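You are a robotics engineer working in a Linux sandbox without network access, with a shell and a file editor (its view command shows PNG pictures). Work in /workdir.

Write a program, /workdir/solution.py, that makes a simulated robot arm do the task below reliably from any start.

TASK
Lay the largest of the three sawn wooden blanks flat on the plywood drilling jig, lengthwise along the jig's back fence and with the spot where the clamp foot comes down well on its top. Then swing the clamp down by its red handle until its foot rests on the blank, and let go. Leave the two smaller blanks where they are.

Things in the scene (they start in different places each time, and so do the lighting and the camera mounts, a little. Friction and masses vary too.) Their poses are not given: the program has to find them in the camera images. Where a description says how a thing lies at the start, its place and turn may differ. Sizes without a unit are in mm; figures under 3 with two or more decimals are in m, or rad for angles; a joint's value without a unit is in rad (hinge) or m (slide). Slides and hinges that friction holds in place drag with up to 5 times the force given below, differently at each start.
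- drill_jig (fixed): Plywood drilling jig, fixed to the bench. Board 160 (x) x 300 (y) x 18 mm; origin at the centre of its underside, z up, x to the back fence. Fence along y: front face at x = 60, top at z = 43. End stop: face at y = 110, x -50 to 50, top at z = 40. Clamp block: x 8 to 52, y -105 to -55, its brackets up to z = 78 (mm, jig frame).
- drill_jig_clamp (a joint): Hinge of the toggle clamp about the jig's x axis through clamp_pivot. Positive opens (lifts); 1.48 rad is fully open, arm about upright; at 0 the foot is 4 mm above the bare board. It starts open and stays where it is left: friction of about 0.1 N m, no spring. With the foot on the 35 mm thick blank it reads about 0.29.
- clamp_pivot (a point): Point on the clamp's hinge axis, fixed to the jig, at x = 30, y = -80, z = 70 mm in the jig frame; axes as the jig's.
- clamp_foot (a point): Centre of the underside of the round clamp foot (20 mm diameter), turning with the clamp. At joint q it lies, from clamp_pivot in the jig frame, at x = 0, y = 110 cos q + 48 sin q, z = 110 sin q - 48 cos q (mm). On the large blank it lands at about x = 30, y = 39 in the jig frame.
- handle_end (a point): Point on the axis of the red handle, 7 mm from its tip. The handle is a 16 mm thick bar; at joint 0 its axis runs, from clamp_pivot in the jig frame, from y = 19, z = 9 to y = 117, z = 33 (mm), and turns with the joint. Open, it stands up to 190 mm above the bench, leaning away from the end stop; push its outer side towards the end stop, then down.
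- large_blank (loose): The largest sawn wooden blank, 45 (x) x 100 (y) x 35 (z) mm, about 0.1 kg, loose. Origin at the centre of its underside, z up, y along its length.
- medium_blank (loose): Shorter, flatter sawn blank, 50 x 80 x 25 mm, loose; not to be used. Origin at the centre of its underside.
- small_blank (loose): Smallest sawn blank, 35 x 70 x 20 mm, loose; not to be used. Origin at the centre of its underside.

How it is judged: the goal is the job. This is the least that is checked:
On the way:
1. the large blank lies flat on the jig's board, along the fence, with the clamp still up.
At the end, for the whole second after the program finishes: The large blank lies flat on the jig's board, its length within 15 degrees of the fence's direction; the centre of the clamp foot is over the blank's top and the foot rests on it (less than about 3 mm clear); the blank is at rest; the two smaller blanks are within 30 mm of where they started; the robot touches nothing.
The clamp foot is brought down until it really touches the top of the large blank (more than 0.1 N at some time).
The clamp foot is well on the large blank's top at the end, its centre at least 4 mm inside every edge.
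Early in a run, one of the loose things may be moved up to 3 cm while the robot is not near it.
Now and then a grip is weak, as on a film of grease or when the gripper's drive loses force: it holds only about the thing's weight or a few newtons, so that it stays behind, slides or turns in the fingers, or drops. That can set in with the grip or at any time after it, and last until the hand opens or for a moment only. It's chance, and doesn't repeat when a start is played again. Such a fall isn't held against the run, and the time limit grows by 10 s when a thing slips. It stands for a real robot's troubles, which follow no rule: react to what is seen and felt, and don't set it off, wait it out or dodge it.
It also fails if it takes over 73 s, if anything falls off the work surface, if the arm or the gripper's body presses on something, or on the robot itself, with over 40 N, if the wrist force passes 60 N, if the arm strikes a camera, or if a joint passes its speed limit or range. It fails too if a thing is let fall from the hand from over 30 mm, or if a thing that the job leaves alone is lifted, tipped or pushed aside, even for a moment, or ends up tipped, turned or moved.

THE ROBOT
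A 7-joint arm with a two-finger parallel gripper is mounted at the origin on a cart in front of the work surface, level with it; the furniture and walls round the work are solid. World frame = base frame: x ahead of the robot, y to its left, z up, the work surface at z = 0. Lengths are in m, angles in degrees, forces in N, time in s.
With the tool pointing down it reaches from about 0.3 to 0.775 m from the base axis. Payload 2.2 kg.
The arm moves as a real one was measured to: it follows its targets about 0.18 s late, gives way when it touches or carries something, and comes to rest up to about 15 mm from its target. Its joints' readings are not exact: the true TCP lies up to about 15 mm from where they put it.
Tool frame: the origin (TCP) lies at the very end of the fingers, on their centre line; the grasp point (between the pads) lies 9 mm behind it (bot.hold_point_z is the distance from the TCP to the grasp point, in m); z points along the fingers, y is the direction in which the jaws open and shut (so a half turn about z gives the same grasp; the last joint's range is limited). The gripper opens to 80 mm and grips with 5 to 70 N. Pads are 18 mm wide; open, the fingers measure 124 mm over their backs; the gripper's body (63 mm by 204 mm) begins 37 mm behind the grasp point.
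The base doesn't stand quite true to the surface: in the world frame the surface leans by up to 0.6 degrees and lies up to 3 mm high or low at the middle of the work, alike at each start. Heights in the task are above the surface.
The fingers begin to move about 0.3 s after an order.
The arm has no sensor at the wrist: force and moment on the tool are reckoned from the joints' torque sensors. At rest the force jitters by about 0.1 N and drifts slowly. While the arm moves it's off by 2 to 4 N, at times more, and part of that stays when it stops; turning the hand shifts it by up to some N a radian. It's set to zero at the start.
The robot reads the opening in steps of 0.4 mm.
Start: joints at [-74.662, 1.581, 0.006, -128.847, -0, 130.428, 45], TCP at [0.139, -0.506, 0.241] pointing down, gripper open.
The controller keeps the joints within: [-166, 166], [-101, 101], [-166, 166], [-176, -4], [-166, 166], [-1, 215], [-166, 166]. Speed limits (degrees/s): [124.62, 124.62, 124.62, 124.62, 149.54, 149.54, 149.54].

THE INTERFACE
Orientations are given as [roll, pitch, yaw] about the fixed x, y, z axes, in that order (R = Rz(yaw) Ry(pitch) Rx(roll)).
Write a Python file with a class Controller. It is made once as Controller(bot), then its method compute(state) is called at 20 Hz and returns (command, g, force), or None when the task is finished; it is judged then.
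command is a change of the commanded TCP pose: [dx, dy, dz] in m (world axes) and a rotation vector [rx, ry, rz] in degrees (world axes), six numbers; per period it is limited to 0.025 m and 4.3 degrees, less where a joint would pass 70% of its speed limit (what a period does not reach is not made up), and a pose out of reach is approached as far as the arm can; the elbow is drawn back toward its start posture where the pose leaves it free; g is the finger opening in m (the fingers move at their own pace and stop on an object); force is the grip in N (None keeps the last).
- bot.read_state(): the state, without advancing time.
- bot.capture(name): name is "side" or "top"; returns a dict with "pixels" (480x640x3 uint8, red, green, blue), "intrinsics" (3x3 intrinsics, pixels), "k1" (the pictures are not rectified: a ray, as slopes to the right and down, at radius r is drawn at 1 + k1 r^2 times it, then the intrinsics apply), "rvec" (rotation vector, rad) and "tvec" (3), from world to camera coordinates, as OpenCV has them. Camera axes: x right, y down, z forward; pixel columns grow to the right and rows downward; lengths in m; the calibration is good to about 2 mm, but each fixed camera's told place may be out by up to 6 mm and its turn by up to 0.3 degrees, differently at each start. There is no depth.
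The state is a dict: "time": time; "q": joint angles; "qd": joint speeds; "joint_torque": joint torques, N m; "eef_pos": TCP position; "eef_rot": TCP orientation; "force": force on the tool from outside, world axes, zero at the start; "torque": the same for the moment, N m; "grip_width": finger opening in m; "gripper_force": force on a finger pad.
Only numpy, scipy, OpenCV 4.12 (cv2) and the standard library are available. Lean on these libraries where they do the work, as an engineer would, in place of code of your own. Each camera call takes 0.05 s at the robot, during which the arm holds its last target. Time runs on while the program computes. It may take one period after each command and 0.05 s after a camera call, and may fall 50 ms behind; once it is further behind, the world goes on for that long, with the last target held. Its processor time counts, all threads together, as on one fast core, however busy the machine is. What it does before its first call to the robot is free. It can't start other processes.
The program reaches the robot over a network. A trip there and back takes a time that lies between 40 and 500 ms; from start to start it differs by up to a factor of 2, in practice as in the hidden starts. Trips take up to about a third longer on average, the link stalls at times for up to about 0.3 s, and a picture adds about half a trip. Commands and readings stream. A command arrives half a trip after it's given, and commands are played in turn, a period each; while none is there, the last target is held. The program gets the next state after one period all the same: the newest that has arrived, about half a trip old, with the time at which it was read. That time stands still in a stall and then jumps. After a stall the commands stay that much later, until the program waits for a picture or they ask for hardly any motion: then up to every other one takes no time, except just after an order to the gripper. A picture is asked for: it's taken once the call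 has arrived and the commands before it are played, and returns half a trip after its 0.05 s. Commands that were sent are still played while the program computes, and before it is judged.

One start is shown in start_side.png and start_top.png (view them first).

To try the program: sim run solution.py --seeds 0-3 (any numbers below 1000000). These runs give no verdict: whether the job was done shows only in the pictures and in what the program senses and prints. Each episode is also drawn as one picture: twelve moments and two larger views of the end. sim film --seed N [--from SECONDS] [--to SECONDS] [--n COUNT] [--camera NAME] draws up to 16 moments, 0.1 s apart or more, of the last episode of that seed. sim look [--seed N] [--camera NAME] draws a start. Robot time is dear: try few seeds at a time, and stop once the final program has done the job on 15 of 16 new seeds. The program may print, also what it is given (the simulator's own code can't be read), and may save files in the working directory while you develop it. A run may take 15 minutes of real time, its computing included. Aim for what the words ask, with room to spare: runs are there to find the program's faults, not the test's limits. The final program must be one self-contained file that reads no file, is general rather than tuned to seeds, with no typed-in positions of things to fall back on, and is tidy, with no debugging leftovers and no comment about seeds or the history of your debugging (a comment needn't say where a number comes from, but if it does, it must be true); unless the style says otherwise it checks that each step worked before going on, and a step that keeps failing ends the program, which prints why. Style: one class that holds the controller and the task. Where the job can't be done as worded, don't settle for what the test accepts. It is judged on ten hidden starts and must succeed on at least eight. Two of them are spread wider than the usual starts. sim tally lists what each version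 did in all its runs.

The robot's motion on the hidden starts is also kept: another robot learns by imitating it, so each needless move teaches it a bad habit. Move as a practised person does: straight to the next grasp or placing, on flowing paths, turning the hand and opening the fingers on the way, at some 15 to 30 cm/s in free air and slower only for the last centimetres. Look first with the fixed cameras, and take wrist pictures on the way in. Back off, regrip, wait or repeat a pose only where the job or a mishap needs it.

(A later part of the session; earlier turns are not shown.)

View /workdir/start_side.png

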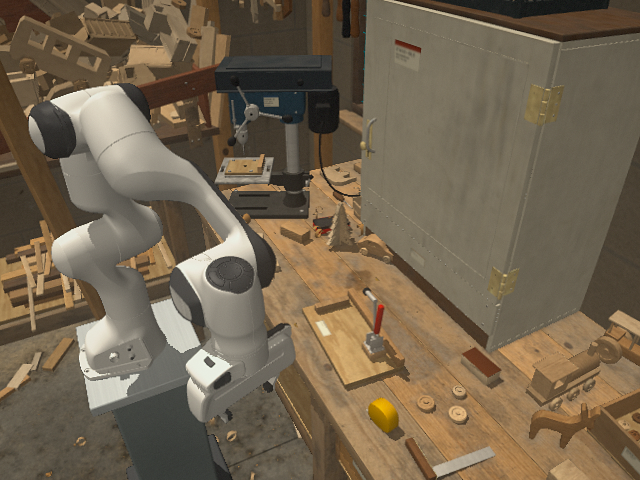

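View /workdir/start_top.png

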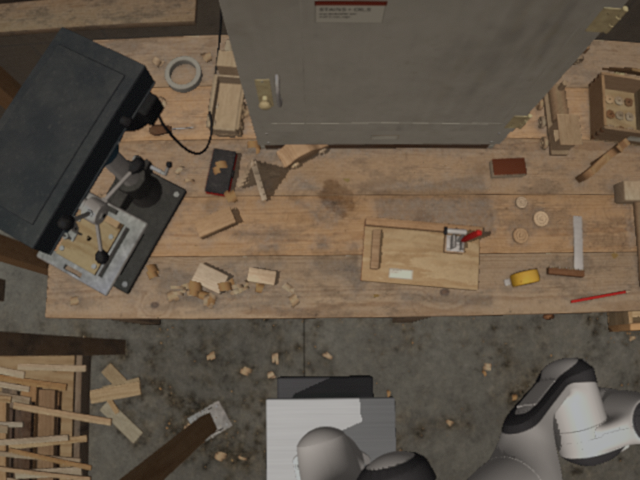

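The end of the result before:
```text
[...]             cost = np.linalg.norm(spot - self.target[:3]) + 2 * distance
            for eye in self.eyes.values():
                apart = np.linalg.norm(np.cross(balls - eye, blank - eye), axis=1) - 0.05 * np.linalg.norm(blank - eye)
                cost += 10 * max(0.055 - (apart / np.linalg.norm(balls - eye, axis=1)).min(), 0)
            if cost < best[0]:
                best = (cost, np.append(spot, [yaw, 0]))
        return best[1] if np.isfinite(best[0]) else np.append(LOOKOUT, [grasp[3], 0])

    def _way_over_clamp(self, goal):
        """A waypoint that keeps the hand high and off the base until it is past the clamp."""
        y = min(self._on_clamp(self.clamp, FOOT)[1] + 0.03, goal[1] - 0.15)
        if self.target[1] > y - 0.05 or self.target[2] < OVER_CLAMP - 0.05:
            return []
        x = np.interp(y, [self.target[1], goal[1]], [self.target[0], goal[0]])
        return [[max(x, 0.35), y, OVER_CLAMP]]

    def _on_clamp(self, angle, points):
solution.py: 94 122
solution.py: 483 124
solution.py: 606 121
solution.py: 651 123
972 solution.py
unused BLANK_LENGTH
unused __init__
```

```bash
cd /workdir && sed -n 1,420p solution.py
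```

```bash
cd /workdir && sed -n 421,720p solution.py
```

```bash
cd /workdir && sed -n 721,980p solution.py; awk 'length>120{print FILENAME": "FNR}' solution.py
```

```text
"""Lay the large blank on the drilling jig and swing the toggle clamp down on it.

The jig and the blanks are found by fitting the edges of box models to both cameras' pictures.
The hand is measured in the same pictures, which takes out the camera and arm errors together.

Units are m, rad, N and s. A thing's pose is [x, y, z, yaw, slope along x, slope along y]. A hand
pose is [x, y, z, yaw, lean] of the TCP, lean being a tilt from upright in the plane of the jaws.
"""
from collections import deque
from itertools import product

import cv2
import numpy as np
from scipy import ndimage
from scipy.spatial.transform import Rotation

MM = 0.001
PERIOD = 0.05

# Shapes are lists of boxes, each given as [low corner, high corner] in the thing's own frame.
JIG = MM * np.array([[[-80, -150, 0], [80, 150, 18]],     # board
                     [[60, -150, 18], [80, 150, 43]],     # fence
                     [[-50, 110, 18], [50, 130, 40]]])    # end stop
JIG_LABEL = MM * np.array([[[-67, 20, 18], [-43, 80, 18]]])
BLANKS = MM * np.array([[[[-22.5, -50, 0], [22.5, 50, 35]]],
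                        [[[-25, -40, 0], [25, 40, 25]]],
                        [[[-17.5, -35, 0], [17.5, 35, 20]]]])
FINGER = MM * np.array([[[-9, 0, -20], [9, 14, 0]],       # tip; y counts from the pad
                        [[-10, 6, -46], [10, 22, -20]]])  # stem
HAND = MM * np.array([[[-28, -102, -125], [28, 102, -46]],   # gripper body
                      [[-46, -46, -300], [46, 46, -110]],    # wrist
                      [[-35, 0, -175], [35, 90, -110]]])     # wrist connector
LARGE = 0
BOARD_TOP = JIG[0, 1, 2]
BLANK_WIDTH, BLANK_LENGTH, BLANK_HEIGHT = np.ptp(BLANKS[LARGE, 0], axis=0)

# The dark round cap on top of the wrist: its height over the TCP, its radius, and how far it
# appears to lie outward and to the left of the tool's axis.
CAP_HEIGHT, CAP_RADIUS, CAP_OFFSET = 0.285, 0.032, MM * np.array([0, -9, 0])

# Tones (log brightness, red-blue, green-magenta) of the blanks, relative to the end stop's.
TONES = np.array([[0.06, -0.01, 0.04], [0.25, -0.36, 0.08], [0.23, -0.28, 0.08]])
TONE_SPREADS = np.array([[0.16, 0.13, 0.1], [0.14, 0.2, 0.3], [0.14, 0.2, 0.3]])
BENCH_WARMTH = {"top": 0.68, "side": 0.85}  # red-blue tone of the bench over that of the grey robot

# The clamp, in the jig's frame.
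PIVOT = MM * np.array([30, -80, 70])
HANDLE = MM * np.array([[0, 19, 9], [0, 117, 33]])
HANDLE_GRIP = HANDLE[0] + 0.85 * (HANDLE[1] - HANDLE[0])
HANDLE_WIDTH = 0.016
FOOT = MM * np.array([0, 110, -48])
CLAMP_OPEN, CLAMP_SHUT = 1.48, 0.29
SEAT = MM * np.array([21.5, 38, 18])  # under the foot, with room for a finger at the fence

# Fixtures of the cell that the hand keeps clear of, as line segments in the world frame.
KEEP_CLEAR = MM * np.array([[[399, 513, 140], [566, 428, 140]],    # edge of the drill's table
                            [[452, 457, 306], [515, 430, 398]],    # its feed handles
                            [[620, 370, 383], [515, 430, 398]],
                            [[655, 165, 0], [700, 177, 155]],      # ribs of the toy tree
                            [[726, 120, 0], [708, 170, 155]]])
LOOKOUT = np.array([0.305, 0.12, 0.25])  # the hand here leaves both cameras a view of the bench

# The arm: its links (length, offset, twist), and a model of its drives fitted to recorded motion.
LINKS = [(0, 0.333, 0), (0, 0, -90), (0, 0.316, 90), (0.0825, 0, 90),
         (-0.0825, 0.384, -90), (0, 0, 90), (0.088, 0.2194, 90)]
JOINT_STIFFNESS, TOOL_STIFFNESS = np.diag([47, 26, 25, 13, 48, 31, 3.4]), np.diag([170] * 3 + [5.4] * 3)
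JOINT_DAMPING, TOOL_DAMPING = np.diag([10, 6, 4.6, 4.4, 6.5, 5.4, 0.6]), np.diag([18] * 3 + [1] * 3)
JOINT_RATES = 0.54 * np.radians([124.6] * 4 + [149.5] * 3)  # commands beyond 70 % would be cut
JOINT_FRICTION = np.array([0.49, 0.55, 0.2, 0.62, 1.07, 0.44, 0.2])
ELBOW_RETURN_RATE, ARM_LAG = 0.9, 0.16
SAG, SAG_PER_REACH = 0.004, 0.018  # how far the TCP hangs below its reading
# Centres of balls that cover the wrist and forearm: outward, to the left and up from the TCP.
FOREARM = MM * np.array([[0, 0, 170], [0, 0, 260], [-88, -10, 220], [-88, 85, 220], [-150, 70, 330], [-150, 0, 330]])

SPEED, TURN_RATE, ACCELERATION = 0.3, 1.3, 0.8
HOVER = 0.068          # stand-off before a grasp and height of carrying
OVER_CLAMP = 0.24      # TCP height that passes over the open clamp
LET_GO_WIDTH = 0.052
BLANK_GRIP_FORCE, HANDLE_GRIP_FORCE = 35, 25
TOUCH_FORCE, CLAMPING_FORCE, BUMP_FORCE = 6, 4.5, 22
FAINT_FIT, FAIR_FIT, GOOD_FIT = 0.06, 0.15, 0.2  # edge scores; a well-lit blank gives about 0.3
ATTEMPTS = 4


class Controller:
    """The task is a generator that yields once per control period."""

    def __init__(self, bot):
        cv2.setNumThreads(1)
        self.bot = bot
        self.state = bot.read_state()
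        self.hand_error = np.array([0, 0, -SAG])  # where the cameras see the TCP, less where it is read
        self.target = np.append(self._tcp(), [np.radians(self.state["eef_rot"][2]), 0])
        self.reference = np.append(self.state["eef_pos"], self.target[3:])  # the target as the arm reads it, rate-limited
        self.sent = self.reference[:3], self._attitude(self.target)
        self.joints = np.radians(self.state["q"])
        self.drag = np.zeros(7)  # which way each joint last turned, from -1 to 1
        self.lead, self.trim = np.zeros(6), np.zeros(3)
        self.trail = deque([self.reference[:3]] * 40, maxlen=40)
        self.forces = deque([self.state["force"]], maxlen=11)
        self.trip = 0.2
        self.opening = self.closing_from = 0.08
        self.grip_force = BLANK_GRIP_FORCE
        self.eyes = {}
        # Turns of the side camera that make it agree with the top one, at either place of work.
        self.side_turns = {"jig": np.eye(3), "blanks": np.eye(3)}
        self.jig = self.clamp = self.wood_tone = None
        self.blanks = []
        self.in_contact = self.left_behind = self.felt_seated = False
        self.steps = self._task()

    def compute(self, state):
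        fresh = state["time"] > self.state["time"]
        self.state = state
        self.forces.append(state["force"])
        try:
            next(self.steps)
        except StopIteration as end:
            print(f"Stopped: {end.value}." if end.value else "Done: the large blank is clamped.")
            return None
        return self._command(fresh), self.opening, self.grip_force

    # ---- The task. Each step returns None if it worked, or else what went wrong. ----

    def _task(self):
        return (self._survey()
                or (yield from self._retry(self._lay_blank))
                or (yield from self._retry(self._shut_clamp)))

    def _retry(self, step):
        for attempt in range(ATTEMPTS):
            trouble = yield from step(again=attempt > 0)
            if not trouble:
                return None
            print(f"{self.state['time']:.1f} s: {trouble}")
        return f"{trouble}, after {ATTEMPTS} attempts"

    def _survey(self):
        for _ in range(ATTEMPTS):
            top, side = self._look("top"), self._look("side")
            if not self._find_jig(top, side):
                trouble = "the jig is not to be seen"
            elif not self._find_blanks(top, side, on_jig=False):
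                trouble = "the large blank is not to be seen"
            else:
                self.clamp = self._clamp_angle(top, side)
                return None
        return trouble

    def _lay_blank(self, again):
        """Bring the blank to its seat; ends with the fingers closing on the clamp's handle."""
        left_behind, self.left_behind = self.left_behind, False
        if not again or left_behind:
            if trouble := (yield from self._approach()):
                return trouble
        else:
            yield from self._stand_back()
            top, side = self._look("top"), self._look("side")
            self._resync()
            self.clamp = self._clamp_angle(top, side)
            if not self._find_blanks(top, side, on_jig=True):
                return "the large blank is not to be seen"
            if self._is_seated(self.blanks[LARGE]):
                return (yield from self._reach_handle())
        return ((yield from self._pick())
                or (yield from self._place())
                or (yield from self._reach_handle())
                or self._check_seat(self._look("side")))

    def _approach(self):
        """Go as near the blank as the cameras allow, and look again at the blanks and at the hand."""
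        grasp, self.opening = self._plan_grasp()
        vantage = self._vantage(grasp)
        via = [self._backed_off(self.target, 0.04)] if self.target[2] < 0.08 else self._way_over_clamp(vantage)
        if (yield from self._move([*via, vantage], until=self._felt(BUMP_FORCE))):
            return "the hand met something on its way to the blank"
        top, side = self._look("top"), self._look("side")
        self._resync()
        settled = self._follow_blanks(top, side)
        self._measure_hand(top, side)
        if settled:
            return None
        # Until the hand is over it the blank may yet be moved, so glance at it once more from there.
        grasp, self.opening = self._plan_grasp()
        if (yield from self._move([self._backed_off(grasp, HOVER)], until=self._felt(BUMP_FORCE))):
            return "the hand met something on its way to the blank"
        return None if self._glance(self._look("side", "blanks")) else "the blank is no longer where it was"

    def _pick(self):
        grasp, self.opening = self._plan_grasp()
        hovering = np.linalg.norm((self.target - grasp)[:3]) < 1.5 * HOVER
        way = [self._backed_off(grasp, 0.05 if hovering else HOVER), grasp]
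        opening, bumped, landed = self.opening, self._felt(BUMP_FORCE), self._felt(TOUCH_FORCE + 2, upward=True)

        def astray():
            off = self._attitude(grasp).inv().apply(self._tcp() - grasp[:3])
            return off[2] > -0.035 and np.linalg.norm(off[:2]) > 0.012

        stopped = yield from self._move(way, until=lambda: bumped() or landed() or astray(), gently=True)
        if not stopped:
            self._close(BLANK_GRIP_FORCE)
            yield from self._wait(self.trip + 0.4, lambda: landed() or self._tcp()[2] < grasp[2] + 0.004)
        if stopped or landed():
            self.opening = opening
            return "the fingers did not come down beside the blank"
        yield from self._await_grip()
        return None if self._holds(BLANK_WIDTH) else "the fingers did not close on the blank"

    def _place(self):
        blank, grasp = self.blanks[LARGE], np.append(self._tcp(), self.target[3:])
        held = self._to_local([*blank[:3], grasp[3]], grasp[:3])
        # Gripped askew, the blank reads wider than it is as long as it has stayed level.
        askew = self.state["grip_width"] > BLANK_WIDTH + 0.0007
        _, yaw, lean, along = self._plan_seating(grasp[3], grasp[4] * askew, held[0])
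        offset = [self.bot.hold_point_z * abs(np.sin(lean)), along, held[2]]
        goal = np.append(self._to_world(self.jig, SEAT + offset), [yaw, lean])
        way = [self._backed_off(grasp, max(HOVER - blank[2], 0.04)), self._backed_off(goal, HOVER - BOARD_TOP), goal]

        def slipped():
            return not self._holds(BLANK_WIDTH)

        bumped = self._felt(2 * TOUCH_FORCE)
        stopped = yield from self._move(self._clear_way(way), until=lambda: bumped() or slipped(), gently=True)
        if stopped and not slipped() and np.linalg.norm(self._tcp()[:2] - goal[:2]) > 0.012:
            way = [self._tcp() + [0, 0, 0.035], self._backed_off(goal, 0.085), goal]
            yield from self._move(way[:1], until=slipped)
            stopped = yield from self._move(way[1:], until=lambda: bumped() or slipped(), gently=True)
        if not stopped:
            touched = self._felt(TOUCH_FORCE - 2, upward=True)
            stopped = yield from self._press(lambda depth: goal[:3] - [0, 0, depth], 0.018,
                                             until=lambda: touched() or bumped() or slipped())
        if slipped():
            self.opening, self.in_contact = 0.08, False
            self.left_behind = np.linalg.norm(self._tcp() - grasp[:3]) < 0.06
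            return "the blank slipped out of the fingers"
        self.felt_seated = stopped and np.all(abs(self._tcp() - goal[:3]) < 0.006)
        # Open away from the fence, beside which a finger has little room.
        self.target[:2] = self._to_world([*self._tcp(), self.jig[3]], [-0.002, 0, 0])[:2]
        return (yield from self._let_go())

    def _reach_handle(self):
        """Come over the clamp with the fingers astride it, and start closing them on the handle."""
        goal = self._handle_tcp(self.clamp)
        here = self._to_local(self.jig, self.target[:3])
        if self.target[2] < goal[2] - 0.05:
            way = [self._to_world(self.jig, [PIVOT[0], here[1], goal[2] + 0.015])]
        else:
            way = [np.append(goal[:2], max(goal[2] + 0.05, self.target[2]))]
        self.opening = max(self.opening, LET_GO_WIDTH)
        if (yield from self._move([*way, [*goal, self._nearest_yaw(goal), 0]], until=self._felt(BUMP_FORCE))):
            return "the hand met something on its way to the handle"
        self._close(HANDLE_GRIP_FORCE)
        yield
        return None

    def _shut_clamp(self, again):
        if again and (trouble := (yield from self._reach_handle())):
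            return trouble
        yield from self._await_grip()
        trouble = yield from self._swing()
        if stuck := (yield from self._let_go()):
            return stuck
        yield from self._move([self.target[:3] + [0, 0, 0.06]])
        self.clamp = self._clamp_angle(self._look("side"))
        if self.clamp < CLAMP_SHUT - 0.18:
            return "the foot has gone past the blank"
        return trouble or ("the clamp is not down on the blank" if self.clamp > CLAMP_SHUT + 0.12 else None)

    def _swing(self):
        """Lead the handle round its hinge until the blank is felt to stop the foot."""
        if not self._holds(HANDLE_WIDTH):
            return "the fingers did not close on the handle"
        self.in_contact = True
        # The handle has drawn the hand into the clamp's plane, which shows where that really is.
        aside = PIVOT[0] - self._to_local(self.jig, self._tcp())[0]
        self.hand_error = self.hand_error + self._to_world([0, 0, 0, self.jig[3]], [aside, 0, 0])
        jammed, loaded = self._felt(BUMP_FORCE + 8), self._felt(CLAMPING_FORCE, upward=True)
        readings = {}

        def lost():
            return jammed() or not self._holds(HANDLE_WIDTH)

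        def on_blank():
            readings[self.state["time"]] = self._tcp()[2], self.state["force"][2]
            recent = np.array(list(readings.values())[-7:])
            sunk, firmer = recent[0, 0] - recent[-1, 0], recent[-1, 1] - recent[0, 1]
            return len(recent) == 7 and sunk < 0.0005 and firmer > 2.5 and loaded()

        # The arm gives under the hinge's friction, so its target runs on past the shut angle.
        past, radius = min(self.clamp, CLAMP_SHUT) - 0.06, np.linalg.norm(HANDLE_GRIP)
        arc = [self._handle_tcp(a) for a in np.linspace(self.clamp, past, 12)[1:]]
        felt = ((yield from self._move(arc, until=lost, speed=0.15))
                or (yield from self._press(lambda depth: self._handle_tcp(past - depth / radius), 0.028,
                                           until=lambda: on_blank() or lost())))
        if not self._holds(HANDLE_WIDTH):
            return "the handle slipped out of the fingers"
        if not felt or abs(self._tcp()[2] - self._handle_tcp(CLAMP_SHUT)[2]) > 0.012:
            return "the foot was not felt on the blank"
        return None

    def _stand_back(self):
        """Withdraw the hand so that the cameras see the whole bench."""
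        if self.opening < LET_GO_WIDTH:
            yield from self._let_go()
        here = self.target[:3]
        near_clamp = np.linalg.norm((here - self._to_world(self.jig, PIVOT))[:2]) < 0.1
        above = self._backed_off(self.target, max((OVER_CLAMP if near_clamp else 0.1) - here[2], 0))
        yield from self._move([above, [*LOOKOUT, np.clip(self.target[3], -1.2, 2.8), 0]])

    # ---- Planning ----

    def _plan_grasp(self):
        """The plainest grasp across the blank that keeps the hand clear: (hand pose, opening)."""
        blank = self.blanks[LARGE]
        points, margins = self._obstacles(blank)
        best = (np.inf, None, None)
        leans, slides = np.radians([0, 8, -8, 13, -13, 18, -18]), 0.009 * np.array([0, 1, -1, 2, -2, 3, -3, 4, -4])
        effort = {(yaw, lean, slide): 0.4 * abs(yaw - self.target[3]) + 1.5 * (lean != 0) + 4 * abs(lean)
                  + 30 * abs(slide) + self._plan_seating(yaw, lean, slide * np.sin(yaw - blank[3]))[0]
                  for lean, slide in product(leans, slides)
                  for yaw in self._hand_yaws(blank[3], blank, spare=0.22 + 0.7 * abs(lean))}
        for (yaw, lean, slide), depth, opening in product(
                sorted(effort, key=effort.get), (0.016, 0.011), (0.078, 0.066, 0.057)):
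            cost = effort[yaw, lean, slide] + (200 + 2000 * abs(lean)) * (0.016 - depth) - 20 * opening
            if cost >= best[0]:
                continue
            pads = self._to_world(blank, [0, slide, BLANK_HEIGHT - depth + self.bot.hold_point_z])
            pose = self._backed_off(np.append(pads, [yaw, lean]), -self.bot.hold_point_z)
            pose[2] = max(pose[2], blank[2] + 0.005 + (opening / 2 + 0.012) * abs(np.sin(lean)))
            swept = np.concatenate([self._fingers(opening), HAND]) - [[0, 0, HOVER], [0, 0, 0]]
            shortfall = np.maximum(1 - self._clearance(pose, swept, points) / margins, 0)
            cost += 14 * sum(shortfall[margins == margin].max() ** 2 for margin in np.unique(margins))
            if cost < best[0]:
                best = (cost, pose, opening)
        return best[1:]

    def _plan_seating(self, yaw, lean, off_centre):
        """How to set down a blank so gripped: (cost, hand yaw, lean, shift towards the end stop)."""
        foot = PIVOT[1] + FOOT[1] * np.cos(self.clamp) - FOOT[2] * np.sin(self.clamp)
        least = foot + HAND[1, 1, 0] + 0.009 - SEAT[1]  # for the wrist to clear the raised foot
        options = []
        for seat_yaw in self._hand_yaws(self.jig[3], self.jig + [0, SEAT[1], 0, 0, 0, 0]):
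            facing = np.sin(seat_yaw - self.jig[3])
            along, over_fence = facing * off_centre, facing * lean > 0
            cost = 0.5 * abs(seat_yaw - yaw) + 8 * abs(lean) * over_fence + (max(least - along, 0) / 0.008) ** 3
            options.append((cost, seat_yaw, 0 if over_fence else lean, max(along, least)))
        return min(options)

    def _clearance(self, pose, boxes, points):
        """How far each point lies outside the hand's boxes."""
        local = self._attitude(pose).inv().apply(points - pose[:3])[:, None]
        return np.maximum(boxes[:, 0] - local, local - boxes[:, 1]).max(2).min(1)

    def _clear_way(self, way):
        """The way, with its first leg bowed towards the base if the hand would graze a fixture."""
        points = np.linspace(KEEP_CLEAR[:, 0], KEEP_CLEAR[:, 1], 20).reshape(-1, 3)
        enough = min(0.025, *(self._clearance(pose, HAND, points).min() - 0.003 for pose in (self.target, *way)))
        middle = (way[0][:3] + way[1][:3]) / 2
        for option in (way, *([way[0], middle - [bow, 0, 0], *way[1:]] for bow in (0.03, 0.06, 0.1))):
            poses = self._trajectory(option, SPEED, True)[::2]
            if min(self._clearance(pose, HAND, points).min() for pose in poses) > enough:
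                break
        return option

    def _obstacles(self, near):
        """Points on everything round a place, and the room to leave for each."""
        fixtures = [*KEEP_CLEAR, self._on_clamp(self.clamp, HANDLE),
                    self._on_clamp(self.clamp, [FOOT, HANDLE[1]])]
        tops = []
        for pose, shape in [(self.jig, JIG[1:]), *zip(self.blanks, BLANKS)]:
            for box in shape:
                corners = self._to_world(pose, self._corners(box))
                tops.extend(np.linspace(corners[[1, 3]], corners[[5, 7]], 5))
        tops.extend(self._to_world(self.jig, self._corners(JIG[0]))[[[1, 3], [3, 7]]])
        rows = np.vstack([np.linspace([*a, margin], [*b, margin], 2 + int(np.linalg.norm(b - a) / 0.01))
                          for lines, margin in ((fixtures, 0.018), (tops, 0.008)) for a, b in lines])
        rows = rows[np.linalg.norm(rows[:, :2] - near[:2], axis=1) < 0.17]
        return rows[:, :3], rows[:, 3]

    @staticmethod
    def _hand_yaws(yaw, place, spare=0):
        """Hand yaws that put the jaws along a thing's x axis and that the last joint can reach."""
        bearing = np.arctan2(place[1], place[0])
        options = yaw + np.pi * np.arange(-2.5, 3)
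        return options[abs(np.pi / 4 + bearing - options) < np.radians(150) - spare]

    def _nearest_yaw(self, place):
        """The hand yaw nearest the present one that puts the jaws across the jig."""
        return min(self._hand_yaws(self.jig[3], place), key=lambda yaw: abs(yaw - self.target[3]))

    def _vantage(self, grasp):
        """The hand pose on the way to a grasp, close to it, from which the arm hides least of the blank."""
        blank, best = self.blanks[LARGE][:3], (np.inf, None)
        clamp = self._on_clamp(self.clamp, [FOOT, HANDLE[1]])
        for distance, heading in product((0.14, 0.17, 0.2, 0.23), np.radians(np.arange(150, 285, 10))):
            spot = np.array([blank[0] + distance * np.cos(heading), blank[1] + distance * np.sin(heading), 0.12])
            reach = np.linalg.norm(spot[:2])
            spot[2] += max(0.43 - reach, 0)  # low and close in, the wrist would be near its singularity
            if reach < 0.335 or np.linalg.norm((clamp - spot)[:, :2], axis=1).min() < 0.15:
                continue
            yaw = grasp[3] + np.clip(self.target[3] - grasp[3], -0.3, 0.3)
            balls = np.vstack([self._to_world([*spot, np.arctan2(spot[1], spot[0])], FOREARM),
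                               self._to_world([*spot, yaw], [[0, y, 0.08] for y in (-0.06, 0, 0.06)])])
            cost = np.linalg.norm(spot - self.target[:3]) + 2 * distance
            for eye in self.eyes.values():
                apart = np.linalg.norm(np.cross(balls - eye, blank - eye), axis=1) - 0.05 * np.linalg.norm(blank - eye)
                cost += 10 * max(0.055 - (apart / np.linalg.norm(balls - eye, axis=1)).min(), 0)
            if cost < best[0]:
                best = (cost, np.append(spot, [yaw, 0]))
        return best[1] if np.isfinite(best[0]) else np.append(LOOKOUT, [grasp[3], 0])

    def _way_over_clamp(self, goal):
        """A waypoint that keeps the hand high and off the base until it is past the clamp."""
        y = min(self._on_clamp(self.clamp, FOOT)[1] + 0.03, goal[1] - 0.15)
        if self.target[1] > y - 0.05 or self.target[2] < OVER_CLAMP - 0.05:
            return []
        x = np.interp(y, [self.target[1], goal[1]], [self.target[0], goal[0]])
        return [[max(x, 0.35), y, OVER_CLAMP]]

    def _on_clamp(self, angle, points):
```

```text
        return self._to_world(self.jig, PIVOT + Rotation.from_euler("x", angle).apply(points))

    def _handle_tcp(self, angle):
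        return self._on_clamp(angle, HANDLE_GRIP) - [0, 0, self.bot.hold_point_z]

    def _is_seated(self, blank):
        foot = self._to_local(blank, self._on_clamp(CLAMP_SHUT, FOOT))
        return (abs(np.sin(blank[3] - self.jig[3])) < np.sin(np.radians(8))
                and np.all(abs(foot[:2]) < BLANKS[LARGE, 0, 1, :2] - 0.007)
                and np.allclose(blank[[2, 4, 5]], [BOARD_TOP, 0, 0]))

    def _resting(self, poses):
        """The large blank at rest at these places, both just clear of near edges and caught on them."""
        return np.hstack([self._laid_down(poses, margin) for margin in (-0.003, 0.006)]).reshape(-1, 6)

    def _laid_down(self, poses, margin):
        """The poses with the height and slopes that the bench and the jig give the large blank."""
        level = poses * [1, 1, 0, 1, 0, 0]
        axes = np.outer(BLANKS[LARGE, 0, 1, :2] + margin, np.linspace(-1, 1, 10))
        spots = self._to_local(self.jig, self._to_world(level, np.stack(np.meshgrid(*axes, 0), -1)))[..., :2]
        ground = (((spots > JIG[:, 0, :2]) & (spots < JIG[:, 1, :2])).all(-1) * JIG[:, 1, 2]).max(-1)
        options = np.array([level, level])
        for k, along in enumerate(axes):
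            # Seen from the side, it lies on the highest chord between two spots astride its middle.
            profile = ground.max(1 + k)
            slopes = (profile[:, None, 5:] - profile[:, :5, None]) / (along[5:] - along[:5, None])
            heights = (profile[:, None, 5:] - slopes * along[5:]).reshape(len(poses), -1)
            options[k, :, 2] = heights.max(1)
            options[k, :, 4 + k] = slopes.reshape(len(poses), -1)[np.arange(len(poses)), heights.argmax(1)]
        return options[options[:, :, 2].argmin(0), np.arange(len(poses))]

    # ---- Moving and feeling ----

    def _move(self, waypoints, until=None, speed=SPEED, gently=False):
        """Flow through the waypoints; the last may carry a yaw and lean. True if cut short."""
        poses = np.vstack([self.target, self._trajectory(waypoints, speed, gently)])
        ticks, now, tempo = np.arange(len(poses)), 0, 1
        while now < ticks[-1]:
            if until and until():
                self.target[:3] = self._tcp()
                return True
            rates = self._joint_rates(self._twist(*poses[int(now):int(now) + 2]))
            tempo = min(tempo + 0.1, 1 / max(1, *abs(rates) / JOINT_RATES))
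            now += tempo
            self.target = np.array([np.interp(now, ticks, axis) for axis in poses.T])
            yield
        return False

    def _trajectory(self, waypoints, speed, gently):
        """Hand poses, one per period, along the waypoints with the corners rounded."""
        corners = np.array([self.target[:3], *(point[:3] for point in waypoints)])
        path = [corners[0]]
        for before, corner, after in zip(corners, corners[1:], corners[2:]):
            legs = np.array([before, after]) - corner
            lengths = np.linalg.norm(legs, axis=1, keepdims=True) + 1e-9
            back, ahead = legs / lengths * min(lengths.min() / 2, 0.02 + lengths.min() / 5)
            path.extend(corner + (1 - u) ** 2 * back + u ** 2 * ahead for u in np.linspace(0, 1, 20))
        path = np.array([*path, corners[-1]])
        run = np.append(0, np.cumsum(np.linalg.norm(np.diff(path, axis=0), axis=1) + 1e-9))
        gone = np.linspace(0, run[-1], 200)
        angles = np.array(waypoints[-1][3:]) if len(waypoints[-1]) == 5 else self.target[3:]
        unturned = min(0.04, 0.2 * run[-1])
        share = ndimage.gaussian_filter1d(np.interp(gone, [unturned, run[-1] - (2 if gently else 1) * unturned], [0, 1]), 2)
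        poses = np.column_stack([*(np.interp(gone, run, axis) for axis in path.T),
                                 self.target[3:] + np.outer(share, angles - self.target[3:])])

        # Turning counts as travel, so that one speed limit covers both.
        rates = np.gradient(poses, axis=0)
        wrist = np.gradient(poses[:, 3] - np.arctan2(poses[:, 1], poses[:, 0]))
        turning = np.maximum(np.linalg.norm(rates[:, 3:], axis=1), 0.8 * abs(wrist))
        stride = np.maximum(gone[1], turning * SPEED / TURN_RATE)
        bend = np.linalg.norm(np.gradient(rates[:, :3], axis=0), axis=1) / gone[1] ** 2
        limit = np.minimum(speed, np.sqrt(ACCELERATION / (ndimage.uniform_filter1d(bend, 9) + 1e-3)))
        limit = np.minimum(limit, 0.025 + (2.2 if gently else 6) * gone[::-1])
        limit[0] = 0.02
        reach = np.cumsum(stride)
        pace = np.sqrt((limit ** 2 + 2 * ACCELERATION * abs(reach - reach[:, None])).min(1))
        times = np.append(0, np.cumsum(2 * stride[1:] / (pace[1:] + pace[:-1])))
        ticks = np.linspace(0, times[-1], int(times[-1] / PERIOD) + 2)[1:]
        return np.column_stack([np.interp(ticks, times, axis) for axis in poses.T])

    def _press(self, position_at, travel, until):
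        """Creep along position_at(depth) until the condition holds. True if it came to hold."""
        self.in_contact = True
        for depth in np.arange(0, travel, 0.025 * PERIOD):
            if until():
                return True
            self.target[:3] = position_at(depth)
            yield
        return (yield from self._wait(self.trip + 0.3, until))

    @staticmethod
    def _wait(seconds, until=None):
        for _ in range(round(seconds / PERIOD)):
            if until and until():
                return True
            yield
        return False

    def _close(self, force):
        self.closing_from, self.opening, self.grip_force = self.state["grip_width"], 0, force

    def _await_grip(self):
        """Wait until the closing fingers have moved and come to a stop."""
        widths = {}

        def stopped():
            widths[self.state["time"]] = self.state["grip_width"]
            firm = self.state["gripper_force"] > self.grip_force / 2
            recent = list(widths.values())[-3 if firm else -8:]
            return len(recent) >= 3 and np.ptp(recent) < 0.0006 and recent[-1] < self.closing_from - 0.003

        yield from self._wait(self.trip + 1.8, stopped)

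    def _let_go(self):
        self.opening = min(max(LET_GO_WIDTH, self.state["grip_width"] + 0.008), 0.08)
        free = min(self.state["grip_width"] + 0.012, self.opening - 0.005)
        self.target[:3] = np.clip(self.target[:3], self._tcp() - 0.003, self._tcp() + 0.003)
        opened = yield from self._wait(self.trip + 1.5, lambda: self.state["grip_width"] > free)
        self.in_contact = False
        return None if opened else "the fingers did not open"

    def _holds(self, width):
        return -0.005 < self.state["grip_width"] - width < 0.009

    def _felt(self, newtons, upward=False):
        """A test for the force on the hand having changed by so much from its recent level."""
        start = np.median(self.forces, axis=0)
        if upward:
            return lambda: self.state["force"][2] - start[2] > newtons
        return lambda: np.linalg.norm(self.state["force"] - start) > newtons

    def _command(self, fresh):
        """The change of commanded pose that makes the arm follow the target."""
        step = self.target - np.append(self.hand_error, [0, 0]) - self.reference
        step /= max(1, np.linalg.norm(step[:3]) / 0.017, np.linalg.norm(step[3:]) / 0.067)
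        rates = self._joint_rates(self._twist(self.reference, self.reference + step))
        step /= max(1, *abs(rates) / (1.05 * JOINT_RATES))
        self._update_lead(self._twist(self.reference, self.reference + step))
        self.reference = self.reference + step
        self.trim *= np.exp(-np.linalg.norm(step[:3]) / 0.15)  # what was learnt holds only locally
        self._update_trim(fresh)
        position, attitude = self.sent
        shift = self.reference[:3] + self.lead[:3] + self.trim - position
        turn = (Rotation.from_rotvec(self.lead[3:]) * self._attitude(self.reference) * attitude.inv()).as_rotvec()
        shift /= max(1, np.linalg.norm(shift) / 0.022)
        turn /= max(1, np.linalg.norm(turn) / 0.074)
        self.sent = position + shift, Rotation.from_rotvec(turn) * attitude
        return np.append(shift, np.degrees(turn))

    def _twist(self, start, end):
        turn = self._attitude(end) * self._attitude(start).inv()
        return np.append((end - start)[:3], turn.as_rotvec()) / PERIOD

    def _joint_rates(self, twist):
        jacobian, pull = self._jacobian(self.joints), -ELBOW_RETURN_RATE * self.joints * np.eye(7)[2]
        return pull + np.linalg.pinv(jacobian) @ (twist - jacobian @ pull)

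    def _update_lead(self, twist):
        """How far the command must run ahead to overcome the joints' friction and uneven lag."""
        jacobian, rates = self._jacobian(self.joints), self._joint_rates(twist)
        self.joints += PERIOD * rates
        if np.linalg.norm(self.reference[:3] - self.state["eef_pos"]) < 0.01:
            self.joints += 0.2 * (np.radians(self.state["q"]) - self.joints)
        self.drag = np.clip(self.drag + PERIOD * rates / 0.002, -1, 1)
        torque = JOINT_FRICTION * self.drag + JOINT_DAMPING @ rates + jacobian.T @ TOOL_DAMPING @ twist
        stiffness = JOINT_STIFFNESS + jacobian.T @ TOOL_STIFFNESS @ jacobian
        self.lead += 0.6 * (jacobian @ np.linalg.solve(stiffness, torque) - ARM_LAG * twist - self.lead)

    def _update_trim(self, fresh):
        """In slow, free motion, integrate away whatever error is not just lag along the path."""
        self.trail.appendleft(self.trail[0] + PERIOD / ARM_LAG * (self.reference[:3] - self.trail[0]))
        if self.in_contact or not fresh:
            return
        lag = round(self.trip / PERIOD)
        recent = np.array(self.trail)[lag:lag + 9]
        errors = self.state["eef_pos"] - np.linspace(recent[:-1], recent[1:], 8).reshape(-1, 3)
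        error = np.clip(errors[np.linalg.norm(errors, axis=1).argmin()], -0.005, 0.005)
        gain = 0.6 * PERIOD / (self.trip + 0.22) / (1 + (np.linalg.norm(np.ptp(recent, axis=0)) / 0.06) ** 4)
        self.trim = np.clip(self.trim - gain * error, -0.03, 0.03)

    def _resync(self):
        """With the arm at rest in free air: if part of a command was lost, have it sent again."""
        gap = self.state["eef_pos"] - self.reference[:3]
        if np.linalg.norm(gap) > 0.009 and np.all(np.abs(self.state["qd"]) < 8):
            turn = Rotation.from_euler("xyz", self.state["eef_rot"], degrees=True) * self._attitude(self.reference).inv()
            self.sent = self.sent[0] + gap, turn * self.sent[1]

    def _tcp(self):
        return self.state["eef_pos"] + self.hand_error

    # ---- Finding things ----

    def _find_jig(self, top, side):
        """Try the jig's outline round the reddest spots, then bring the side camera into line."""
        handle = PIVOT + Rotation.from_euler("x", CLAMP_OPEN - 0.1).apply(0.4 * HANDLE[0] + 0.6 * HANDLE[1])
        plane = self._bench_grid(handle[2], 0.002, -0.55)
        red = cv2.GaussianBlur(self._sample(top, self._redness(top), plane), (0, 0), 6)
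        fits = []
        for spot in plane[self._peaks(red, 25, 4)]:
            poses = self._offsets(0.012, 0.004, np.radians(60), np.radians(2))
            poses[:, :2] = spot[:2] - self._to_world(poses, handle)[:, :2]
            fits.append(self._search([top], JIG, poses))
        score, from_top = max(fits, key=lambda fit: fit[0])
        side_score, from_side = self._search([side], JIG, from_top + self._offsets(0.044, 0.004))
        if min(score, side_score) < 0.12:
            return False
        from_top[3] = from_side[3] = (from_top[3] + from_side[3]) / 2
        # The flat label casts no shadow, so its edges give the truest position.
        nudges = self._offsets(0.007, 0.0005)
        self.jig = self._best_of([top], JIG_LABEL, from_top + nudges)
        from_side = self._best_of([side], JIG_LABEL, from_side + nudges)
        self._align_side(side, from_side[:3], self.jig[:3], ["jig", "blanks"])
        self.wood_tone = np.median(self._face_tones(top, JIG[2], self.jig), axis=0)
        return True

    def _align_side(self, side, seen, true, places):
        turn = Rotation.align_vectors([seen - side["eye"]], [true - side["eye"]])[0].as_matrix()
        side["rot"] = side["rot"] @ turn
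        for place in places:
            self.side_turns[place] = self.side_turns[place] @ turn

    def _find_blanks(self, top, side, on_jig):
        """Search the whole bench for the three blanks. True if the large one is found."""
        side = self._wood_only(side)
        found = []
        for kind, guesses in enumerate(self._blank_guesses(top, on_jig)):
            shape, fits = BLANKS[kind], []
            for guess in guesses:
                poses = guess + self._offsets(0.024 if kind == LARGE else 0.004, 0.004, 0.07, 0.07)
                edges, pose = self._search([top, side], shape, self._resting(poses) if on_jig and kind == LARGE else poses)
                outline = self._to_world(pose, self._outline(side, shape, pose))
                in_view = self._sample(side, side["wood"], outline).mean()
                colour = self._likeness(self._face_tones(top, shape[0], pose), kind).mean()
                taken = any(np.linalg.norm((pose - other)[:2]) < 0.038 for _, other in found)
                fits.append((2 * edges / (1 + in_view) + 0.3 * colour - taken, pose))
            found.append(max(fits, key=lambda fit: fit[0]))
        if found[LARGE][0] < 0.39:
            return False
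        self.blanks = [pose for _, pose in found]
        return True

    def _blank_guesses(self, top, on_jig):
        """For each blank, the poses at which the top view best shows a rectangle like it."""
        cell, yaws = 0.0025, np.radians(np.arange(0, 180, 6))
        plane = self._bench_grid(0.03, cell, self.jig[1] - 0.1)
        tone = self._sample(top, top["tone"], plane)
        lines = self._line_strengths(tone, yaws)
        allowed = on_jig | (abs(self._to_local(self.jig, plane)[..., :2]) > JIG[0, 1, :2] + 0.01).any(2)
        for kind, (half_width, half_length, height) in enumerate(BLANKS[:, 0, 1]):
            like = cv2.blur(self._likeness(tone, kind), (5, 5))
            rim = np.array([*product((-0.4, 0.4), (-1, 1), [0]), *product((-1, 1), (-0.67, 0, 0.67), [0])])
            score = np.zeros((len(yaws), *like.shape), np.float32)
            for i, yaw in enumerate(yaws):
                shifts = self._to_world([0, 0, 0, yaw], rim * [half_width, half_length, 0])[:, :2] / cell
                for shift, on_long_side in zip(shifts, abs(rim[:, 0]) == 1):
                    line = lines[(i + on_long_side * len(yaws) // 2) % len(yaws)]
                    score[i] += np.roll(line, np.round(shift).astype(int), (1, 0))
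                    score[i] += 0.7 * np.roll(like, np.round(0.65 * shift).astype(int), (1, 0))
            peaks = self._peaks(score.max(0) * allowed, 11, 8 if on_jig else 5)
            yield [np.array([*plane[at][:2], 0, yaws[score[:, at[0], at[1]].argmax()], 0, 0]) for at in zip(*peaks)]

    def _follow_blanks(self, top, side):
        """Find the blanks again near where they were. True if the large one has clearly been moved."""
        views, gaps, before = [self._wood_only(top), self._wood_only(side)], [], self.blanks[LARGE]
        for kind, shape in enumerate(BLANKS):
            score, pose = self._search(views, shape, self.blanks[kind] + self._offsets(0.036, 0.004, 0.1, 0.1))
            (top_score, from_top), (side_score, from_side) = (
                self._refine([view], shape, pose, (0.002, 0.0007)) for view in views)
            if min(top_score, side_score) > FAINT_FIT and score > FAIR_FIT:
                gaps.append((from_side - from_top)[:3])
                self.blanks[kind] = from_top if top_score > FAIR_FIT else pose
        if gaps:
            self._align_side(side, before[:3] + np.median(gaps, axis=0), before[:3], ["blanks"])
        return np.linalg.norm((self.blanks[LARGE] - before)[:2]) > 0.01

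    def _glance(self, side):
        """Follow any blank that has just been moved. False if the large one has gone out of sight."""
        views = [self._wood_only(side)]
        for kind, shape in enumerate(BLANKS):
            here, _ = self._refine(views, shape, self.blanks[kind], (0.001,))
            there, pose = self._search(views, shape, self.blanks[kind] + self._offsets(0.03, 0.003))
            if there > max(here + 0.06, FAIR_FIT if kind == LARGE else GOOD_FIT):
                self.blanks[kind] = pose
            elif kind == LARGE and there > here + 0.1:
                return False
        return True

    def _check_seat(self, side):
        """The picture decides where it is clear; in the arm's shadow, what the hand felt does."""
        seat = np.append(self._to_world(self.jig, SEAT + [0, 0.007, 0]), self.jig[3:])
        views = [self._wood_only(side)]
        near, _ = self._search(views, BLANKS[LARGE], seat + self._offsets(0.008, 0.002))
        far, pose = self._search(views, BLANKS[LARGE], self._resting(seat + self._offsets(0.032, 0.004, 0.15, 0.15)))
        clear = far > GOOD_FIT and (not self.felt_seated or far > near + 0.08)
        seated = self._is_seated(pose) if clear else self.felt_seated
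        return None if seated else "the blank is not seen in its place on the jig"

    def _clamp_angle(self, *views):
        """The hinge angle at which the handle's outer part covers the most red."""
```

```text
        angles = np.arange(-0.1, CLAMP_OPEN + 0.3, 0.01)
        bars = np.array([self._on_clamp(angle, np.linspace(*HANDLE, 20)[6:]) for angle in angles])
        red = sum(self._sample(view, self._redness(view), bars).mean(1) for view in views)
        return min(angles[ndimage.gaussian_filter1d(red, 6).argmax()], CLAMP_OPEN)

    def _measure_hand(self, top, side):
        """Find the TCP's true place from the wrist cap seen from above and the fingers from the side."""
        normal = np.diag(np.array([0.01, 0.01, 0.004]) ** -2)
        moment = normal @ [*self.hand_error[:2], -SAG]
        for view, sighting, sigma in ((top, self._sight_cap(top), 0.002), (side, self._sight_fingers(side), 0.0015)):
            if sighting:
                expected, seen = sighting
                ray = (seen - view["eye"]) / np.linalg.norm(seen - view["eye"])
                across = (np.eye(3) - np.outer(ray, ray)) / sigma ** 2
                normal, moment = normal + across, moment + across @ (seen - expected)
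        error = np.linalg.solve(normal, moment)
        error[2] -= SAG_PER_REACH * (np.linalg.norm(self.blanks[LARGE][:2]) - np.linalg.norm(side["tcp"][:2]))
        self.target[:3] += error - self.hand_error
        self.hand_error = error

    def _sight_cap(self, top):
        """Where the wrist cap should be and where it appears, or None."""
        centre = top["tcp"] + top["attitude"].apply([0, 0, -CAP_HEIGHT])
        centre = self._to_world([*centre, np.arctan2(centre[1], centre[0])], CAP_OFFSET)
        places = centre + self._offsets(0.026, 0.001)[:, :3]
        ring = Rotation.from_euler("z", np.arange(0, 360, 10)[:, None], degrees=True).apply([1, 0, 0])
        inside, outside = (self._sample(top, top["tone"], places[:, None] + radius * ring)[..., 0]
                           for radius in (CAP_RADIUS - 0.0015, CAP_RADIUS + 0.0015))
        contrast = np.clip(outside - inside, -0.4, 0.4).mean(1)
        return (centre, places[contrast.argmax()]) if contrast.max() > 0.17 else None

    def _sight_fingers(self, side):
        """Where the TCP should be and where the grey fingertips against the wood put it, or None."""
        half, reach, tcp = 90, 24, side["tcp"]
        ray = (tcp - side["eye"]) / np.linalg.norm(tcp - side["eye"])
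        axes = np.linalg.svd(ray[None])[2][1:]
        span = MM * np.arange(-half - reach, half + reach + 1)
        screen = tcp + np.stack(np.meshgrid(span, span), -1) @ axes
        grey = self._sample(side, side["grey"], screen)

        fingers = self._fingers(side["grip_width"])
        silhouette, window = np.zeros((2, 2 * half + 1, 2 * half + 1), np.float32)
        for box in [*fingers, HAND[0] * [0.7, 1, 1]]:
            spots = np.round(side["attitude"].apply(self._corners(box)) @ axes.T / MM + half).astype(np.int32)
            cv2.fillConvexPoly(silhouette, cv2.convexHull(spots), 1)
            if box[1, 2] == 0:
                cv2.circle(window, spots.mean(0).astype(int).tolist(), 24, 1, -1)
        template = (silhouette - cv2.GaussianBlur(silhouette, (0, 0), 4)) * window
        template -= window * template.sum() / window.sum()
        match = cv2.matchTemplate(grey, template / template[template > 0].sum(), cv2.TM_CCORR)
        _, contrast, _, at = cv2.minMaxLoc(match)
        return (tcp, tcp + MM * (np.array(at) - reach) @ axes) if contrast > 0.2 else None

    # ---- Fitting shapes to pictures ----

    def _search(self, views, shape, poses):
        return self._refine(views, shape, self._best_of(views, shape, poses), (0.002, 0.0007))

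    def _best_of(self, views, shape, poses):
        middle = poses[len(poses) // 2]
        return poses[sum(self._edge_scores(view, self._outline(view, shape, middle), poses)
                         for view in views).argmax()]

    def _refine(self, views, shape, pose, steps):
        """Climb to the nearby pose whose edges fit best: (score, pose)."""
        outlines = [self._outline(view, shape, pose) for view in views]
        for step in steps:
            turn = step / abs(shape).max()
            moves = self._offsets(step, step, turn, turn)
            for _ in range(3):
                scores = np.mean([self._edge_scores(view, pieces, pose + moves)
                                  for view, pieces in zip(views, outlines)], axis=0)
                pose = pose + moves[scores.argmax()]
                if scores.argmax() == len(moves) // 2:
                    break
        return scores.max(), pose

    def _outline(self, view, shape, pose):
        """The shape's edges that the camera can see, cut into short pieces of four points."""
        eye, pieces = self._to_local(pose, view["eye"]), []
        for box in shape:
            facing = np.array([eye < box[0], eye > box[1]])
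            for (a, b, c), i, j in product(((0, 1, 2), (1, 2, 0), (2, 0, 1)), (0, 1), (0, 1)):
                if facing[i, b] or facing[j, c]:
                    ends = box.copy()
                    ends[:, b], ends[:, c] = box[i, b], box[j, c]
                    count = int(np.ceil((box[1, a] - box[0, a]) / 0.034))
                    pieces.extend(np.linspace(*ends, 8 * count + 1)[1::2].reshape(count, 4, 3))
        pieces = np.array(pieces)
        middles = pieces.mean(1)[:, None, None]
        crossings = (shape - middles) / (eye - middles)
        hidden = crossings.max(2).min(2) - np.maximum(crossings.min(2).max(2), 0) > 1e-4
        return pieces[~hidden.any(1)]

    def _edge_scores(self, view, pieces, poses):
        """For each pose, how clearly the picture changes across the outline's pieces."""
        pixels = self._project(view, self._to_world(poses, pieces))
        along = pixels[:, :, -1] - pixels[:, :, 0]
        length = np.hypot(along[..., 0], along[..., 1]) + 1e-6

        def on_pieces(image):
            samples = cv2.remap(image, pixels.reshape(len(poses), -1, 2), None, cv2.INTER_LINEAR)
            return cv2.resize(samples, (len(pieces), len(poses)), interpolation=cv2.INTER_AREA)

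        across = on_pieces(view["du"]) * along[..., 1:] - on_pieces(view["dv"]) * along[..., :1]
        strength = self._edge_strength(across / length[..., None]) - 0.4
        if "wood" in view:
            strength *= on_pieces(view["wood"])
        # Edges on the ground merge with shadows, so they count for less.
        weight = length * np.where(pieces[:, :, 2].max(1) > 0, 1, 0.4)
        return (weight * strength).sum(1) / weight.sum(1)

    def _line_strengths(self, tone, yaws):
        """For each direction, a map of how strongly a short straight edge runs that way."""
        dx, dy = self._gradients(tone)
        stroke = np.zeros((11, 11), np.float32)
        stroke[5] = 1 / 11
        maps = []
        for yaw in yaws:
            kernel = cv2.warpAffine(stroke, cv2.getRotationMatrix2D((5, 5), -np.degrees(yaw), 1), (11, 11))
            across = cv2.addWeighted(dx, -np.sin(yaw), dy, np.cos(yaw), 0)
            maps.append(self._edge_strength(cv2.filter2D(across, -1, kernel)))
        return maps

    @staticmethod
    def _edge_strength(gradient):
        size = np.sqrt(np.einsum("...i,...i", gradient, gradient))
        return size / (size + 0.05)

    def _likeness(self, tones, kind):
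        distance = (tones - self.wood_tone - TONES[kind]) / TONE_SPREADS[kind]
        return np.exp(-0.5 * (distance ** 2).sum(-1)).astype(np.float32)

    def _face_tones(self, view, box, pose):
        return self._sample(view, view["tone"], self._to_world(pose, self._face_spots(box))[None])[0]

    @staticmethod
    def _peaks(score, spacing, count):
        index = np.flatnonzero((score == ndimage.maximum_filter(score, spacing)) & (score > 0))
        return np.unravel_index(index[np.argsort(-score.flat[index])[:count]], score.shape)

    # ---- Pictures ----

    def _look(self, name, place="jig"):
        """Take a picture, and keep with it the camera's model and the hand's readings."""
        before = self.bot.read_state()["time"]
        shot = self.bot.capture(name)
        self.state = self.bot.read_state()
        self.trip = (self.trip + np.clip(self.state["time"] - before - PERIOD, 0.04, 0.7)) / 2
        rot = cv2.Rodrigues(np.asarray(shot["rvec"], float))[0]
        self.eyes[name] = -rot.T @ np.ravel(shot["tvec"])
        # The readings are a period newer than the picture.
        velocity = self._jacobian(np.radians(self.state["q"]))[:3] @ np.radians(self.state["qd"])
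        rgb = np.asarray(shot["pixels"], np.float32)
        tone = cv2.transform(np.log(rgb + 12), np.array([[1 / 3, 1 / 3, 1 / 3], [2, 0, -2], [-2, 4, -2]]))
        tone = cv2.GaussianBlur(tone, (0, 0), 0.6)
        du, dv = self._gradients(tone)
        view = {"rgb": rgb, "tone": tone, "du": du, "dv": dv, "eye": self.eyes[name],
                "rot": rot @ self.side_turns[place] if name == "side" else rot,
                "intrinsics": np.array(shot["intrinsics"], float), "k1": shot["k1"],
                "tcp": self.state["eef_pos"] - PERIOD * velocity, "grip_width": self.state["grip_width"],
                "attitude": Rotation.from_euler("xyz", self.state["eef_rot"], degrees=True)}
        bench = np.median(self._sample(view, tone, self._bench_grid(0, 0.01, -0.4)[:80, 22:])[..., 1])
        view["grey"] = np.clip(1.25 * (bench - tone[..., 1]) / BENCH_WARMTH[name] - 0.25, 0, 1)
        return view

    @staticmethod
    def _wood_only(view):
        """The view with the edges of grey things, such as the robot, left out of every fit."""
        grey = (view["grey"] > 0.75).astype(np.uint8)
        grey = cv2.dilate(cv2.morphologyEx(grey, cv2.MORPH_OPEN, np.ones((3, 3))), np.ones((5, 5)))
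        return {**view, "wood": 1 - grey.astype(np.float32)}

    @staticmethod
    def _redness(view):
        red, green, blue = cv2.split(view["rgb"])
        return np.clip((red - 2 * green + blue) / (red + green + blue + 30) * (red > blue), 0, 0.2)

    @staticmethod
    def _gradients(image):
        return cv2.Sobel(image, -1, 1, 0, scale=1 / 8), cv2.Sobel(image, -1, 0, 1, scale=1 / 8)

    def _sample(self, view, image, points):
        return cv2.remap(image, self._project(view, points), None, cv2.INTER_LINEAR)

    @staticmethod
    def _project(view, points):
        x, y, z = view["rot"] @ (points.reshape(-1, 3) - view["eye"]).T
        scale = (1 + view["k1"] * (x * x + y * y) / (z * z)) / z
        (fx, _, cx), (_, fy, cy), _ = view["intrinsics"]
        pixels = np.stack([fx * scale * x + cx, fy * scale * y + cy], -1, dtype=np.float32)
        return pixels.reshape(*points.shape[:-1], 2)

    # ---- Geometry ----

    @staticmethod
    def _to_world(poses, points):
        """Points of a thing's frame in the world frame, for one pose or for an array of poses."""
        poses, points = np.asarray(poses, float), np.asarray(points, float)
        x, y, z, yaw, *slopes = poses.T.reshape(-1, *poses.shape[:-1], *[1] * (points.ndim - 1))
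        px, py, pz = np.moveaxis(points, -1, 0)
        if np.any(slopes):
            px, py, pz = px - slopes[0] * pz, py - slopes[1] * pz, pz + slopes[0] * px + slopes[1] * py
        cos, sin = np.cos(yaw), np.sin(yaw)
        return np.stack([x + cos * px - sin * py, y + sin * px + cos * py, z + pz], -1)

    def _to_local(self, pose, points):
        return self._to_world([0, 0, 0, -pose[3]], np.subtract(points, pose[:3]))

    @staticmethod
    def _jacobian(joints):
        frame, origins, axes = np.eye(3), [np.zeros(3)], []
        for (length, offset, twist), angle in zip(LINKS, joints):
            reach = length * frame[:, 0]
            frame = frame @ Rotation.from_euler("XZ", [np.radians(twist), angle]).as_matrix()
            origins.append(origins[-1] + reach + offset * frame[:, 2])
            axes.append(frame[:, 2])
        return np.hstack([np.cross(axes, origins[-1] - origins[1:]), axes]).T

    @staticmethod
    def _attitude(pose):
        return Rotation.from_euler("xyz", [np.pi + pose[4], 0, pose[3]])

    def _backed_off(self, pose, distance):
        return np.append(pose[:3] - self._attitude(pose).apply([0, 0, distance]), pose[3:])

    @staticmethod
    def _fingers(opening):
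        finger = FINGER + [0, opening / 2, 0]
        return np.concatenate([finger, np.sort(finger * [1, -1, 1], axis=1)])

    @staticmethod
    def _corners(box):
        return np.array(list(product(*box.T)))

    @staticmethod
    def _face_spots(box):
        """Points spread over a box's top face, in rows from one end to the other."""
        xs, ys = np.linspace(box[0, :2] + 0.005, box[1, :2] - 0.005, 8).T
        return np.stack(np.meshgrid(xs, ys, box[1, 2]), -1).reshape(-1, 3)

    @staticmethod
    def _bench_grid(height, cell, from_y):
        """A level grid of points over the part of the bench that the arm can reach."""
        xs, ys = np.arange(0.31, 0.77, cell), np.arange(from_y, 0.56, cell)
        return np.stack(np.meshgrid(xs, ys, height), -1)[:, :, 0]

    @staticmethod
    def _offsets(reach, step, turn=0, turn_step=1):
        """A grid of level shifts and turns of a pose; the middle one is zero."""
        shifts, turns = np.arange(-reach, reach + 1e-9, step), np.arange(-turn, turn + 1e-9, turn_step)
        return np.stack(np.meshgrid(shifts, shifts, 0, turns, 0, 0), -1).reshape(-1, 6)
solution.py: 94
solution.py: 483
solution.py: 606
solution.py: 651
```

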